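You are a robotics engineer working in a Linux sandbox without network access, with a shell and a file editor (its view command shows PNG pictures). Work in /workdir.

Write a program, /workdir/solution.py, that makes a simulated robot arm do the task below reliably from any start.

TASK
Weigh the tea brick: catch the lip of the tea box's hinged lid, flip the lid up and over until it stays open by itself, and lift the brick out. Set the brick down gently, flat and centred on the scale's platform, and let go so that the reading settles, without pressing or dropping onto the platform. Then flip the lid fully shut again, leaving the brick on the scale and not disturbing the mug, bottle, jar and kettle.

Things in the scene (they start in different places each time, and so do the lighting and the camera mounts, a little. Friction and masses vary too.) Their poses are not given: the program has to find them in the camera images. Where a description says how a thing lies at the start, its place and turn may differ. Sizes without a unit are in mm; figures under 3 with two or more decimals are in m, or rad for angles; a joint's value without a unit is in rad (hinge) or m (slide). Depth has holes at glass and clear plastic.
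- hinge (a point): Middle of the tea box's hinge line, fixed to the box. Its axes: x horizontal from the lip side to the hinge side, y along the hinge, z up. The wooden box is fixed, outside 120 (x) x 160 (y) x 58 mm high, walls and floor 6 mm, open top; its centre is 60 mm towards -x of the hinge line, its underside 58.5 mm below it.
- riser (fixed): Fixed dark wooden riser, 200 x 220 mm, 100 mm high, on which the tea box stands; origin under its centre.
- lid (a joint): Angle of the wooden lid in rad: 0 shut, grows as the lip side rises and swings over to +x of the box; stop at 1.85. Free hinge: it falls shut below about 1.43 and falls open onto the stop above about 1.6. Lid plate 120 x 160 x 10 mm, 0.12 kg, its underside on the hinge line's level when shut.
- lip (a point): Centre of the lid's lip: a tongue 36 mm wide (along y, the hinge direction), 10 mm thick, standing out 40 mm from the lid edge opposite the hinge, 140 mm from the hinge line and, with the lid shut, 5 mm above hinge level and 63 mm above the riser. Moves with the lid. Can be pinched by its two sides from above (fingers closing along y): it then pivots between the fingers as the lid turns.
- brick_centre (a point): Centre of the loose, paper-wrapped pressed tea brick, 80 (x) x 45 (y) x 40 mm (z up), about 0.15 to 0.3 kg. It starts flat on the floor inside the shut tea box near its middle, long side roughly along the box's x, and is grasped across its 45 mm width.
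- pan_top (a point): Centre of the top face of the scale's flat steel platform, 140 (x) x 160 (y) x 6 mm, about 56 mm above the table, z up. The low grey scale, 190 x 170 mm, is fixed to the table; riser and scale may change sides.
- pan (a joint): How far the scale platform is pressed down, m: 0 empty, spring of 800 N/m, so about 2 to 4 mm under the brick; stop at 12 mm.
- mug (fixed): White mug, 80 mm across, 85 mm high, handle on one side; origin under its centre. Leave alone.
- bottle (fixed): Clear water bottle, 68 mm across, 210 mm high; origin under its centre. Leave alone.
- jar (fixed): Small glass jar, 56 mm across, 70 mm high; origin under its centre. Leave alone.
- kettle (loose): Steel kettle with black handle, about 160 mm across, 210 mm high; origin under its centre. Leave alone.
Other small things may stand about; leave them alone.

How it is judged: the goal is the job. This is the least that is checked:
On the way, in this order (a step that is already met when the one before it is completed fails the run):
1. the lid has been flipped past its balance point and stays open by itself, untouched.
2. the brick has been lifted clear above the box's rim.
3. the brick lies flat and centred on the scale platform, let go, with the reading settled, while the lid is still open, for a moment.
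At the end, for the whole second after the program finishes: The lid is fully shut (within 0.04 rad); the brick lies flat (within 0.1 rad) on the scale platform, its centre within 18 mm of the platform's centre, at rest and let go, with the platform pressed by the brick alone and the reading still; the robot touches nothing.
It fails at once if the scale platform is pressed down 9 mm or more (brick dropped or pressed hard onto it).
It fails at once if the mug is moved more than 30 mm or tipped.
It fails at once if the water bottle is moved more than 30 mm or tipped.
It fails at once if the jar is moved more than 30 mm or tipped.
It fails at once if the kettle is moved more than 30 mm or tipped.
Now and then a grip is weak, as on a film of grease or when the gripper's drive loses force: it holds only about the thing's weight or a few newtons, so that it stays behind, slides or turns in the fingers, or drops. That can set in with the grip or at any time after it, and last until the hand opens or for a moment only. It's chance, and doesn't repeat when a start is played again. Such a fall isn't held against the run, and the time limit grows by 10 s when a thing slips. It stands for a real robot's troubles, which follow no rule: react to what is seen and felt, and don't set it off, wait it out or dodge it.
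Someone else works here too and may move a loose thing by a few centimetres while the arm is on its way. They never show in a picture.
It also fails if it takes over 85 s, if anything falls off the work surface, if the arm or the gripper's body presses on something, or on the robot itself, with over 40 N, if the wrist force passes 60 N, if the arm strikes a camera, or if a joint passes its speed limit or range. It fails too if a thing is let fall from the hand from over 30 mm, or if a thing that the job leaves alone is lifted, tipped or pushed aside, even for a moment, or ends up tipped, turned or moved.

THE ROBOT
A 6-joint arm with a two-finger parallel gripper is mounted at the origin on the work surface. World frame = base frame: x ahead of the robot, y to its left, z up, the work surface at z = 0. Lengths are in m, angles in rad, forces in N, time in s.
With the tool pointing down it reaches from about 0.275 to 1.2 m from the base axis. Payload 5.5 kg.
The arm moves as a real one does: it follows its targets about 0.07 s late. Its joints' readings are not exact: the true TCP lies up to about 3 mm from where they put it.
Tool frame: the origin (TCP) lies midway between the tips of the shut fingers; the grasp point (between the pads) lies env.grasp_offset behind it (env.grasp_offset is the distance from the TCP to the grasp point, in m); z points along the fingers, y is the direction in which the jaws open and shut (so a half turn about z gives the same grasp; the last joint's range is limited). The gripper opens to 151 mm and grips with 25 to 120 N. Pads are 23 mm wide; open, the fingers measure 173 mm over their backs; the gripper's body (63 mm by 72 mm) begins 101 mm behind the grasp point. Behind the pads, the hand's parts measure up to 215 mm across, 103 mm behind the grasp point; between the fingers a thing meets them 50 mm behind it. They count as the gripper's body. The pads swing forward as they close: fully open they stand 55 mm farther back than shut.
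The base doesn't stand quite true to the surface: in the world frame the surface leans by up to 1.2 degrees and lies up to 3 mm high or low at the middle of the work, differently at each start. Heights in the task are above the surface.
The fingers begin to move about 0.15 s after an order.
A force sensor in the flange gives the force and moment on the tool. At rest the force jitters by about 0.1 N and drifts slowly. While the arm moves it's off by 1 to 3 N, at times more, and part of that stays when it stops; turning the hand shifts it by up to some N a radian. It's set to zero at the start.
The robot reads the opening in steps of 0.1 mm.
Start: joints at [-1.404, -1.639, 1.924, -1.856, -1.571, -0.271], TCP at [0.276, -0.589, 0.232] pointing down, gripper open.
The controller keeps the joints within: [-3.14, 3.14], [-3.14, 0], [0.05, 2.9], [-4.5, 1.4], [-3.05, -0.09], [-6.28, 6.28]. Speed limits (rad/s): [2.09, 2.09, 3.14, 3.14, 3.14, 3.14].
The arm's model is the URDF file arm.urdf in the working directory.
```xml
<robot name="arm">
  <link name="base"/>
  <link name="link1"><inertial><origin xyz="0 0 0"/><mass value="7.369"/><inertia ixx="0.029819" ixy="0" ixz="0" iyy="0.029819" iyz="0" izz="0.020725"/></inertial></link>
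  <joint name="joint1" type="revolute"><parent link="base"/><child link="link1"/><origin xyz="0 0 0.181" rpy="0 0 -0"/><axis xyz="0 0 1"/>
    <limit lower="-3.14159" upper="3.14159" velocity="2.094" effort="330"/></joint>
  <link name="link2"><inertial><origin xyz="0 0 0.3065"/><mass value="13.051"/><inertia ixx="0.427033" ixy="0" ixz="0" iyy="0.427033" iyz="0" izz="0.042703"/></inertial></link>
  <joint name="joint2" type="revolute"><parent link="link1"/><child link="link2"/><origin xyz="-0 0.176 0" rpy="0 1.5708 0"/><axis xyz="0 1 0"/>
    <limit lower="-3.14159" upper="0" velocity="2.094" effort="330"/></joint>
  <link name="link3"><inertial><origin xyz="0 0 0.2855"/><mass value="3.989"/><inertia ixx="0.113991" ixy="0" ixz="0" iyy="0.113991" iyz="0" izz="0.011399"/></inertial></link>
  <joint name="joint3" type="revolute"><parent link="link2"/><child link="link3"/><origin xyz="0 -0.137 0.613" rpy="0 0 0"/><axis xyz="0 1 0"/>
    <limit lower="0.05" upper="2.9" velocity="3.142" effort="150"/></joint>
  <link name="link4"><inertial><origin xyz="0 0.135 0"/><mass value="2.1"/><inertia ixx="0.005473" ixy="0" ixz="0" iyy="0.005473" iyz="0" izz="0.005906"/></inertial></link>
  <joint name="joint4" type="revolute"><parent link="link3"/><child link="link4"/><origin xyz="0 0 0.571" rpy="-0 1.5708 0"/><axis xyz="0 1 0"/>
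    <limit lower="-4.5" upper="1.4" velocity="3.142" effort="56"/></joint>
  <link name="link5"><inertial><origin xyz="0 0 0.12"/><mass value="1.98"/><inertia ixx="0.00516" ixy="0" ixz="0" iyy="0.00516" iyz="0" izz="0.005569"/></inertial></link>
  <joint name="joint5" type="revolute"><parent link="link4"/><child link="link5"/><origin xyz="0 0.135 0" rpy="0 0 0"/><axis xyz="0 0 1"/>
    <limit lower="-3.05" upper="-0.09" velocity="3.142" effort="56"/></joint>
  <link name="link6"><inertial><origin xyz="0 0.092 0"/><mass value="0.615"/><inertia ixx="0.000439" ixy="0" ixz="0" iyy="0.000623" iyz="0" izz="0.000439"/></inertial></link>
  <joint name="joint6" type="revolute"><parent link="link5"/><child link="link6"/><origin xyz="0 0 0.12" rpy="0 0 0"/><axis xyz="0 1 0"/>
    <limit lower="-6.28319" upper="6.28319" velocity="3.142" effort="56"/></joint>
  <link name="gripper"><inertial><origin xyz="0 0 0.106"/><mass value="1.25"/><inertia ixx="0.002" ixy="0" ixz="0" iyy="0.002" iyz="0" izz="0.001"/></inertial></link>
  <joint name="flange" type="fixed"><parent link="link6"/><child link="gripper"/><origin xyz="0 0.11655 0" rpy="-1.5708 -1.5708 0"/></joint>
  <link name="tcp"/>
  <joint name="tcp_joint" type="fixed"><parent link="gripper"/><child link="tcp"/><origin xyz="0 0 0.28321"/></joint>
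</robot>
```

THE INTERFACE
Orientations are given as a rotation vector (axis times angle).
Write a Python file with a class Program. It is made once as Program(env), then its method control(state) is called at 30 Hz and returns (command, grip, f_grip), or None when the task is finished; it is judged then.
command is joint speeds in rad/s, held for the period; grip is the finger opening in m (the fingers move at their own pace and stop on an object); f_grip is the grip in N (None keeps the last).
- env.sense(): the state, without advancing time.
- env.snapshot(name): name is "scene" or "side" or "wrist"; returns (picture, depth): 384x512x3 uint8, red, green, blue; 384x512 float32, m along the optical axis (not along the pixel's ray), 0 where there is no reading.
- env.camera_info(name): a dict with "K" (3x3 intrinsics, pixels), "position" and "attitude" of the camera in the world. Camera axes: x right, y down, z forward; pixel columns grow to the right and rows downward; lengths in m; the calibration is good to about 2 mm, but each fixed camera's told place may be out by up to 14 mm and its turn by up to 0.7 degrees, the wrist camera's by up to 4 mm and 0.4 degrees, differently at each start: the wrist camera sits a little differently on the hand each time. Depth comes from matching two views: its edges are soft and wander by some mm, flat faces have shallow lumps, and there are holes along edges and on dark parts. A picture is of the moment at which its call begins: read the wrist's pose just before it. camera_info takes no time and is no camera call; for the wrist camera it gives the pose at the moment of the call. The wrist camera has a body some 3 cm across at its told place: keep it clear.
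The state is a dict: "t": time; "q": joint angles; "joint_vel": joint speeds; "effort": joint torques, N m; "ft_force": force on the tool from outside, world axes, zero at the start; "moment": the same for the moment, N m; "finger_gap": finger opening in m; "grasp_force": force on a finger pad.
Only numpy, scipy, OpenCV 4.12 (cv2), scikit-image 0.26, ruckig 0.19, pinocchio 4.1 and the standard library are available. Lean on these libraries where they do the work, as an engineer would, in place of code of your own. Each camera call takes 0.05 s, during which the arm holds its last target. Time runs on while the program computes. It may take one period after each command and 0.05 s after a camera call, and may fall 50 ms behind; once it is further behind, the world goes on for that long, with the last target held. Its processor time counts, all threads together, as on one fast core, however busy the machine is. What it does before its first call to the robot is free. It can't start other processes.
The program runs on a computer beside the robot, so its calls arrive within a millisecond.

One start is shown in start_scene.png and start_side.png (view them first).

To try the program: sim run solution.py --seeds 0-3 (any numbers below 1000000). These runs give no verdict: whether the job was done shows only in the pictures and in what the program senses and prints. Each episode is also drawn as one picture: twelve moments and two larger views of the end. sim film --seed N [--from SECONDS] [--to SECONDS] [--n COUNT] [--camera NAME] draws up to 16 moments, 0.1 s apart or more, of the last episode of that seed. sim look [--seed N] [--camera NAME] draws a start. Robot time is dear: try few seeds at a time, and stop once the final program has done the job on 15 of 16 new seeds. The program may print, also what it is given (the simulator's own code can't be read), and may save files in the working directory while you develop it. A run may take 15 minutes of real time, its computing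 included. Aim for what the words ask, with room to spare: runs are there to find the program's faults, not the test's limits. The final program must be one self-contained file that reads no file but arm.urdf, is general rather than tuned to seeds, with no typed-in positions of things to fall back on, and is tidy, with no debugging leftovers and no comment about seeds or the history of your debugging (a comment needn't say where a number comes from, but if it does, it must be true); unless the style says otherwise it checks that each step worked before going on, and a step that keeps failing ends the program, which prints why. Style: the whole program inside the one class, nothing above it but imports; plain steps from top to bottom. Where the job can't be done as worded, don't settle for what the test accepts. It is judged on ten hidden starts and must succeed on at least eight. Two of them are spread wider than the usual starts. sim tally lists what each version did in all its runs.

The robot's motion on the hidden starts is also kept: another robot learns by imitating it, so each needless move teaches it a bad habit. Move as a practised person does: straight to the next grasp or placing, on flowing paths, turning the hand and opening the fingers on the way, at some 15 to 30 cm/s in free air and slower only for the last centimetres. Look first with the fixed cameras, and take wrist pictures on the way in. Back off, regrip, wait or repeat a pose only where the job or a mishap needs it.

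```bash
cd /workdir; ls -la; sim --help; nproc
```

View /workdir/start_scene.png

View /workdir/start_side.png

```text
total 528
drwxr-xr-x  3 agent agent   4096 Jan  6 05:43 .
drwxr-xr-x 23 root  root    4096 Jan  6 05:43 ..
-rw-r--r--  1 agent agent   2863 Jan  1  1970 arm.urdf
drwxr-xr-x  2 agent agent   4096 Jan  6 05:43 pics
-rw-r--r--  1 agent agent 254425 Jan  1  1970 start_scene.png
-rw-r--r--  1 agent agent 263109 Jan  1  1970 start_side.png
usage: sim [-h] {run,look,film,tally} ...

positional arguments:
  {run,look,film,tally}

options:
  -h, --help            show this help message and exit
4
```

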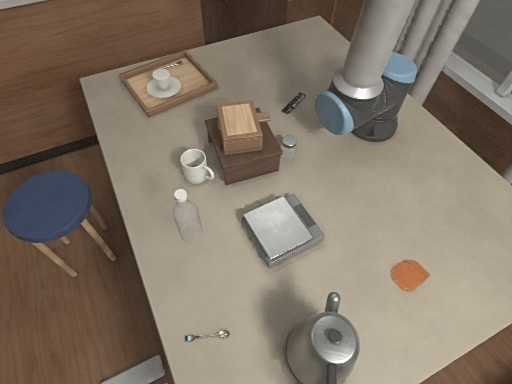

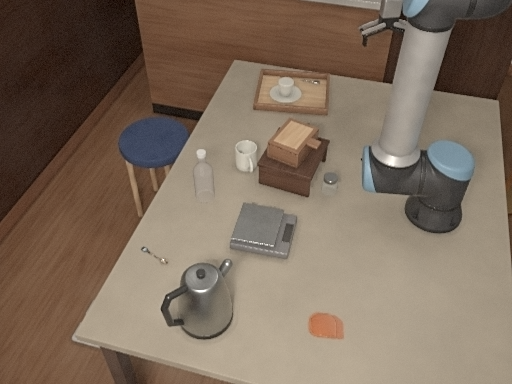

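```bash
cd /workdir; sim run --help; sim look --help; sim film --help; sim tally --help; ls pics; python3 -c "import sys;print(sys.version)"; python3 -c "import matplotlib; print('mpl')"
```

```bash
cd /workdir; for s in 0 1 2 3 4 5; do sim look --seed $s; done; ls pics
```

```text
usage: sim run [-h] [--seeds SEEDS] [--film] program

positional arguments:
  program

options:
  -h, --help     show this help message and exit
  --seeds SEEDS
  --film
usage: sim look [-h] [--seed SEED] [--camera CAMERA]

options:
  -h, --help       show this help message and exit
  --seed SEED
  --camera CAMERA
usage: sim film [-h] [--seed SEED] [--from START] [--to STOP] [--n N]
                [--camera CAMERA]

options:
  -h, --help       show this help message and exit
  --seed SEED
  --from START
  --to STOP
  --n N
  --camera CAMERA
usage: sim tally [-h] [program]

positional arguments:
  program

options:
  -h, --help  show this help message and exit
3.13.15 (main, Aug  5 2026, 12:25:43) [GCC 15.3.0]
Traceback (most recent call last):
  File "<string>", line 1, in <module>
    import matplotlib; print('mpl')
    ^^^^^^^^^^^^^^^^^
ModuleNotFoundError: No module named 'matplotlib'
```

```text
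picture: /workdir/pics/look_1.png
picture: /workdir/pics/look_2.png
picture: /workdir/pics/look_3.png
picture: /workdir/pics/look_4.png
picture: /workdir/pics/look_5.png
picture: /workdir/pics/look_6.png
look_1.png
look_2.png
look_3.png
look_4.png
look_5.png
look_6.png
```

```bash
cd /workdir; python3 -c "
import cv2,numpy as np
im=[cv2.imread(f'pics/look_{i}.png') for i in range(1,7)]
print(im[0].shape)
cv2.imwrite('m.png',np.vstack([np.hstack(im[:2]),np.hstack(im[2:4]),np.hstack(im[4:])]))"
```

View /workdir/m.png

```text
(384, 512, 3)
```

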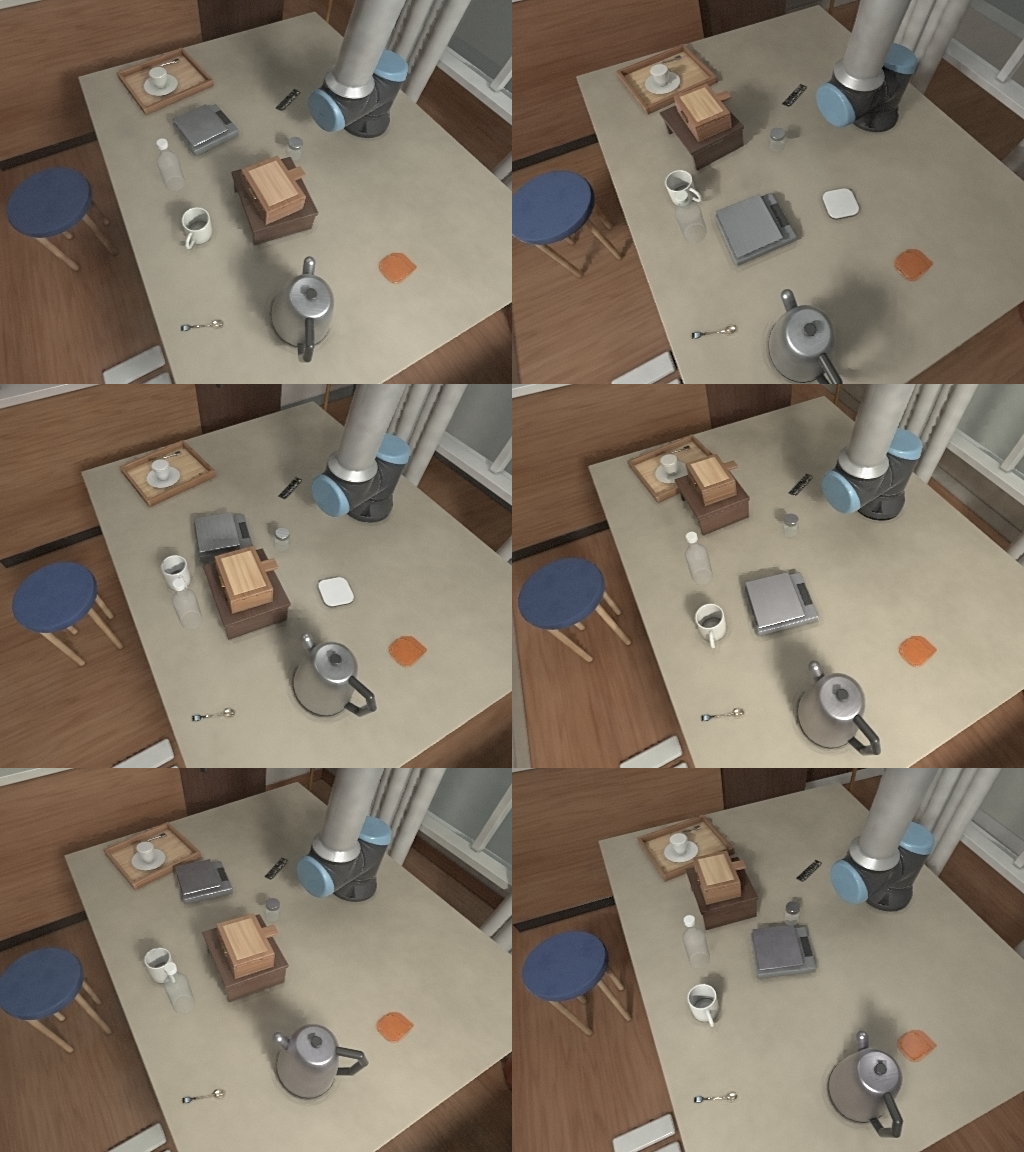

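```bash
cd /workdir; mkdir -p data; cat > probe.py <<'E'
import numpy as np, pickle, glob
class Program:
    def __init__(s, env):
        s.env=env
        d={}
        print(env.grasp_offset, [a for a in dir(env) if not a.startswith('_')])
        for n in ('scene','side','wrist'):
            i=env.camera_info(n); d[n]=(i,)+tuple(env.snapshot(n)); print(n,i)
        d['state']=env.sense(); print(d['state'])
        pickle.dump(d,open('data/start_%02d.pkl'%len(glob.glob('data/start_*')),'wb'))
    def control(s,st): return None
E
time sim run probe.py --seeds 0-0; sim run probe.py --seeds 1-7 | tail -5; ls data
```

```text
seed 0: ran (1.45 s)
  peaks (forces smoothed over 0.04 s; joint_speed as a share of its limit): {'wrist_N': 0.05, 'joint_speed': 0.0}
  printed:
    0.018 ['Unreachable', 'camera_info', 'grasp_offset', 'sense', 'snapshot']
    scene {'K': array([[336.05959691,   0.        , 250.23256752],
           [  0.        , 336.05959691, 190.41602631],
           [  0.        ,   0.        ,   1.        ]]), 'position': array([0.81136527, 0.64212548, 0.95457707]), 'attitude': array([-0.64964811, -2.8093665 ,  0.81516661])}
    side {'K': array([[527.41629418,   0.        , 256.37195883],
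           [  0.        , 527.41629418, 182.81159483],
           [  0.        ,   0.        ,   1.        ]]), 'position': array([0.25319554, 1.30729718, 1.34892265]), 'attitude': array([-0.41771968,  2.80044852, -1.13088057])}
    wrist {'K': array([[289.60725132,   0.        , 248.7065932 ],
           [  0.        , 289.60725132, 197.08259242],
           [  0.        ,   0.        ,   1.        ]]), 'position': array([ 0.30830588, -0.66460302,  0.4535008 ]), 'attitude': array([ 0.6611517 , -2.96671543, -0.46710139])}
    {'t': 0.15, 'q': array([-1.4040028 , -1.63869881,  1.92419943, -1.85629998, -1.57079939,
           -0.27099923]), 'joint_vel': array([-5.47204300e-05,  9.64630282e-04, -2.97919463e-03, -9.95923872e-04,
           -1.12472524e-03, -1.13085776e-03]), 'effort': array([-3.95643993e-01, -3.99610377e+01, -4.72982239e+01, -4.58565210e+00,
           -2.90726354e-02,  2.58516449e-02]), 'ft_force': array([-0.02089302,  0.08951068, -0.07872131]), 'moment': array([-0.00429986,  0.00224929,  0.00980888]), 'grasp_force': 0.0, 'finger_gap': 0.15079199999999998}
1 run
    {'t': 0.15, 'q': array([-1.40399956, -1.63870022,  1.92419897, -1.85630075, -1.57079926,
           -0.27099702]), 'joint_vel': array([-2.02845852e-03,  7.64986418e-05, -3.83865246e-05, -6.49859579e-04,
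            5.61493323e-04, -7.35160210e-04]), 'effort': array([ -0.95473078, -39.61497331, -47.31346357,  -4.58404348,
            -0.08378599,  -0.07687152]), 'ft_force': array([-0.08451395, -0.06135909, -0.2066721 ]), 'moment': array([-0.00037917,  0.00904965, -0.00098651]), 'grasp_force': 0.0, 'finger_gap': 0.15079199999999998}
7 run
start_00.pkl
start_01.pkl
start_02.pkl
start_03.pkl
start_04.pkl
start_05.pkl
start_06.pkl
start_07.pkl

real	0m2.797s
user	0m0.027s
sys	0m0.008s
```

```bash
cd /workdir; cat > viz.py <<'E'
import numpy as np, cv2, pickle
from scipy.spatial.transform import Rotation as R
def cloud(i,dep):
    K=i['K']; v,u=np.mgrid[:384,:512]
    P=np.stack([(u-K[0,2])/K[0,0]*dep,(v-K[1,2])/K[1,1]*dep,dep],-1)
    return P@R.from_rotvec(i['attitude']).as_matrix().T+i['position']
def top(i,im,dep,x0=0.1,x1=1.1,y0=-.7,y1=.7,res=.003,zmax=.25):
    P=cloud(i,dep)[dep>0]; c=im[dep>0]
    o=np.argsort(P[:,2]);P=P[o];c=c[o]
    k=(P[:,0]>x0)&(P[:,0]<x1)&(P[:,1]>y0)&(P[:,1]<y1)&(P[:,2]<zmax);P=P[k];c=c[k]
    H=np.zeros((int((x1-x0)/res)+1,int((y1-y0)/res)+1,3),np.uint8);C=H.copy()
    a=((P[:,0]-x0)/res).astype(int);b=((P[:,1]-y0)/res).astype(int)
    H[a,b]=cv2.applyColorMap(np.clip((P[:,2]+.02)/(zmax)*255,0,255).astype(np.uint8)[:,None],cv2.COLORMAP_TURBO)[:,0]
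    C[a,b]=c[:,::-1]
    return H,C
def hmap(i,dep,lo=-.02,hi=.23):
    z=cloud(i,dep)[...,2]
    h=cv2.applyColorMap(np.clip((z-lo)/(hi-lo)*255,0,255).astype(np.uint8),cv2.COLORMAP_TURBO);h[dep==0]=0
    return h
E
python3 -c "
from viz import *
d=pickle.load(open('data/start_00.pkl','rb'))
rows=[np.hstack([d[n][1][...,::-1],hmap(d[n][0],d[n][2]),cv2.resize(top(*d[n])[0],(512,384),interpolation=0)]) for n in ('scene','side','wrist')]
cv2.imwrite('m.png',np.vstack(rows))"
```

View /workdir/m.png

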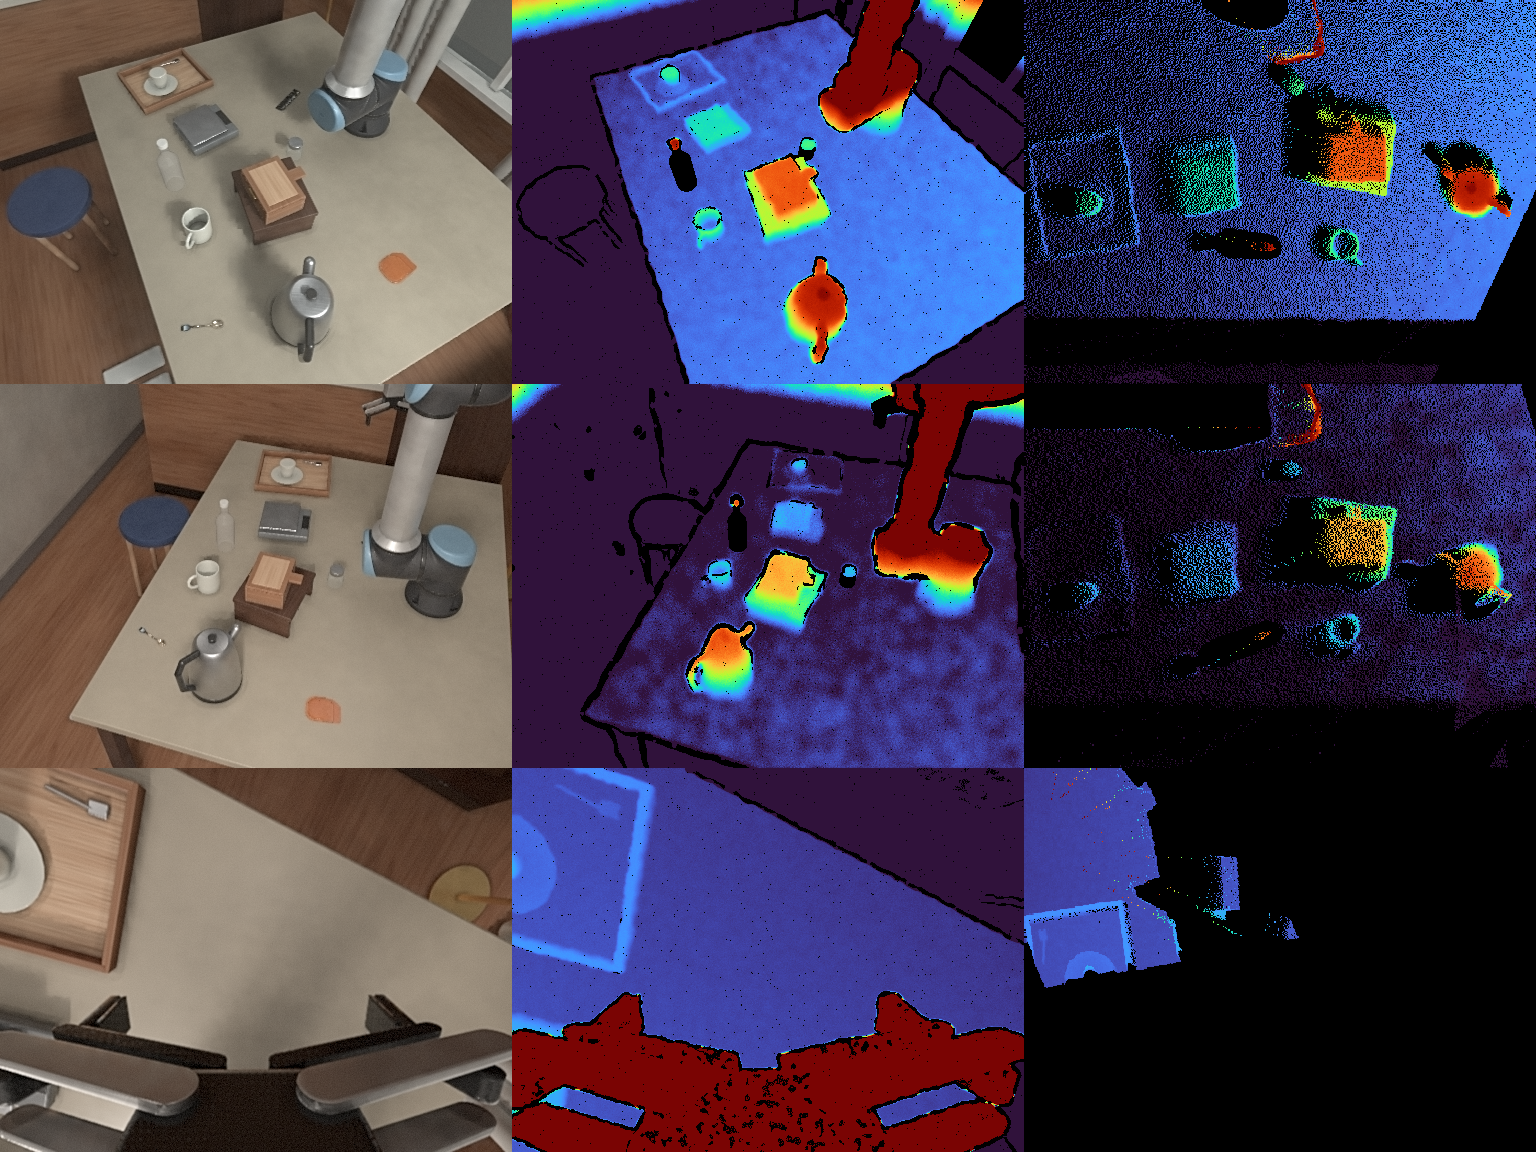

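```bash
cd /workdir; cat > t1.py <<'E'
from viz import *
import pinocchio as pin
np.set_printoptions(precision=4,suppress=True)
m=pin.buildModelFromUrdf('arm.urdf');dt=m.createData();f=m.getFrameId('tcp')
rows=[]
for k in range(8):
    d=pickle.load(open('data/start_%02d.pkl'%k,'rb'))
    pin.framesForwardKinematics(m,dt,d['state']['q']);T=dt.oMf[f]
    i=d['wrist'][0]
    if k==0: print(T)
    print(T.rotation.T@(i['position']-T.translation), (T.rotation.T@R.from_rotvec(i['attitude']).as_matrix())[:,2], i['K'][0])
    r=[]
    for n in('scene','side'):
        i,im,dep=d[n];P=cloud(i,dep)
        k_=(dep>0)&(abs(P[...,2])<.05)&(P[...,0]>.2)&(P[...,0]<.9)&(abs(P[...,1])<.6)
        Q=P[k_];A=np.c_[Q[:,:2],np.ones(len(Q))];w=np.ones(len(Q),bool)
        for tol in(.02,.01,.006,.006):
            c=np.linalg.lstsq(A[w],Q[w,2],rcond=None)[0];w=abs(A@c-Q[:,2])<tol
        print('   ',n,c,(A@c-Q[:,2])[w].std())
        h=P[...,2]-P[...,:2]@c[:2]-c[2]
        H=cv2.applyColorMap(np.clip((h%.1)/.1*255,0,255).astype(np.uint8),cv2.COLORMAP_TURBO);H[dep==0]=0
        r.append(cv2.resize(H[60:290,130:360],None,fx=1.7,fy=1.7,interpolation=0))
    rows.append(np.hstack(r))
cv2.imwrite('m.png',np.vstack([np.hstack(rows[i:i+2]) for i in (0,2,4)]))
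E
python3 t1.py
```

View /workdir/m.png

```text
  R =
    0.423945    -0.905688 -7.05882e-06
   -0.905688    -0.423945  2.18467e-06
-4.97118e-06  5.46691e-06           -1
  p =  0.275561 -0.588715   0.23201

[ 0.0826  0.0025 -0.2215] [-0.307  -0.001   0.9517] [289.6073   0.     248.7066]
    scene [-0.009   0.0192  0.0136] 0.002342853319818808
    side [-0.0067  0.0135 -0.0158] 0.0031741840027882107
[ 0.0826  0.0025 -0.2215] [-0.307  -0.001   0.9517] [289.6073   0.     248.7066]
    scene [ 0.0022  0.0237 -0.0207] 0.0024004750732777498
    side [ 0.0103  0.0167 -0.0124] 0.0031494809161453394
[ 0.0826  0.0025 -0.2215] [-0.307  -0.001   0.9517] [289.6073   0.     248.7066]
    scene [ 0.0224  0.0016 -0.0163] 0.002326052381362791
    side [ 0.0233 -0.0079 -0.0004] 0.003151269594415165
[ 0.0826  0.0025 -0.2215] [-0.307  -0.001   0.9517] [289.6073   0.     248.7066]
    scene [-0.0153  0.003  -0.0027] 0.0023246564668862007
    side [-0.0225 -0.0065  0.0074] 0.0031773356147751005
[ 0.0826  0.0025 -0.2215] [-0.307  -0.001   0.9517] [289.6073   0.     248.7066]
    scene [-0.0204 -0.005   0.0243] 0.0023350283947384284
    side [-0.0188 -0.0011 -0.002 ] 0.003142161462490487
[ 0.0826  0.0025 -0.2215] [-0.307  -0.001   0.9517] [289.6073   0.     248.7066]
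    scene [-0.0062  0.0111  0.0075] 0.0023284061224777657
    side [ 0.0023  0.0204 -0.0034] 0.003137683844731567
[ 0.0826  0.0025 -0.2215] [-0.307  -0.001   0.9517] [289.6073   0.     248.7066]
    scene [-0.0099  0.0065  0.0095] 0.00237308784097444
    side [-0.0056  0.0007  0.0152] 0.0031686533316251974
[ 0.0826  0.0025 -0.2215] [-0.307  -0.001   0.9517] [289.6073   0.     248.7066]
    scene [ 0.0024  0.019  -0.0014] 0.002304002905796355
    side [ 0.0114  0.0132 -0.0056] 0.0031560056140900014
```

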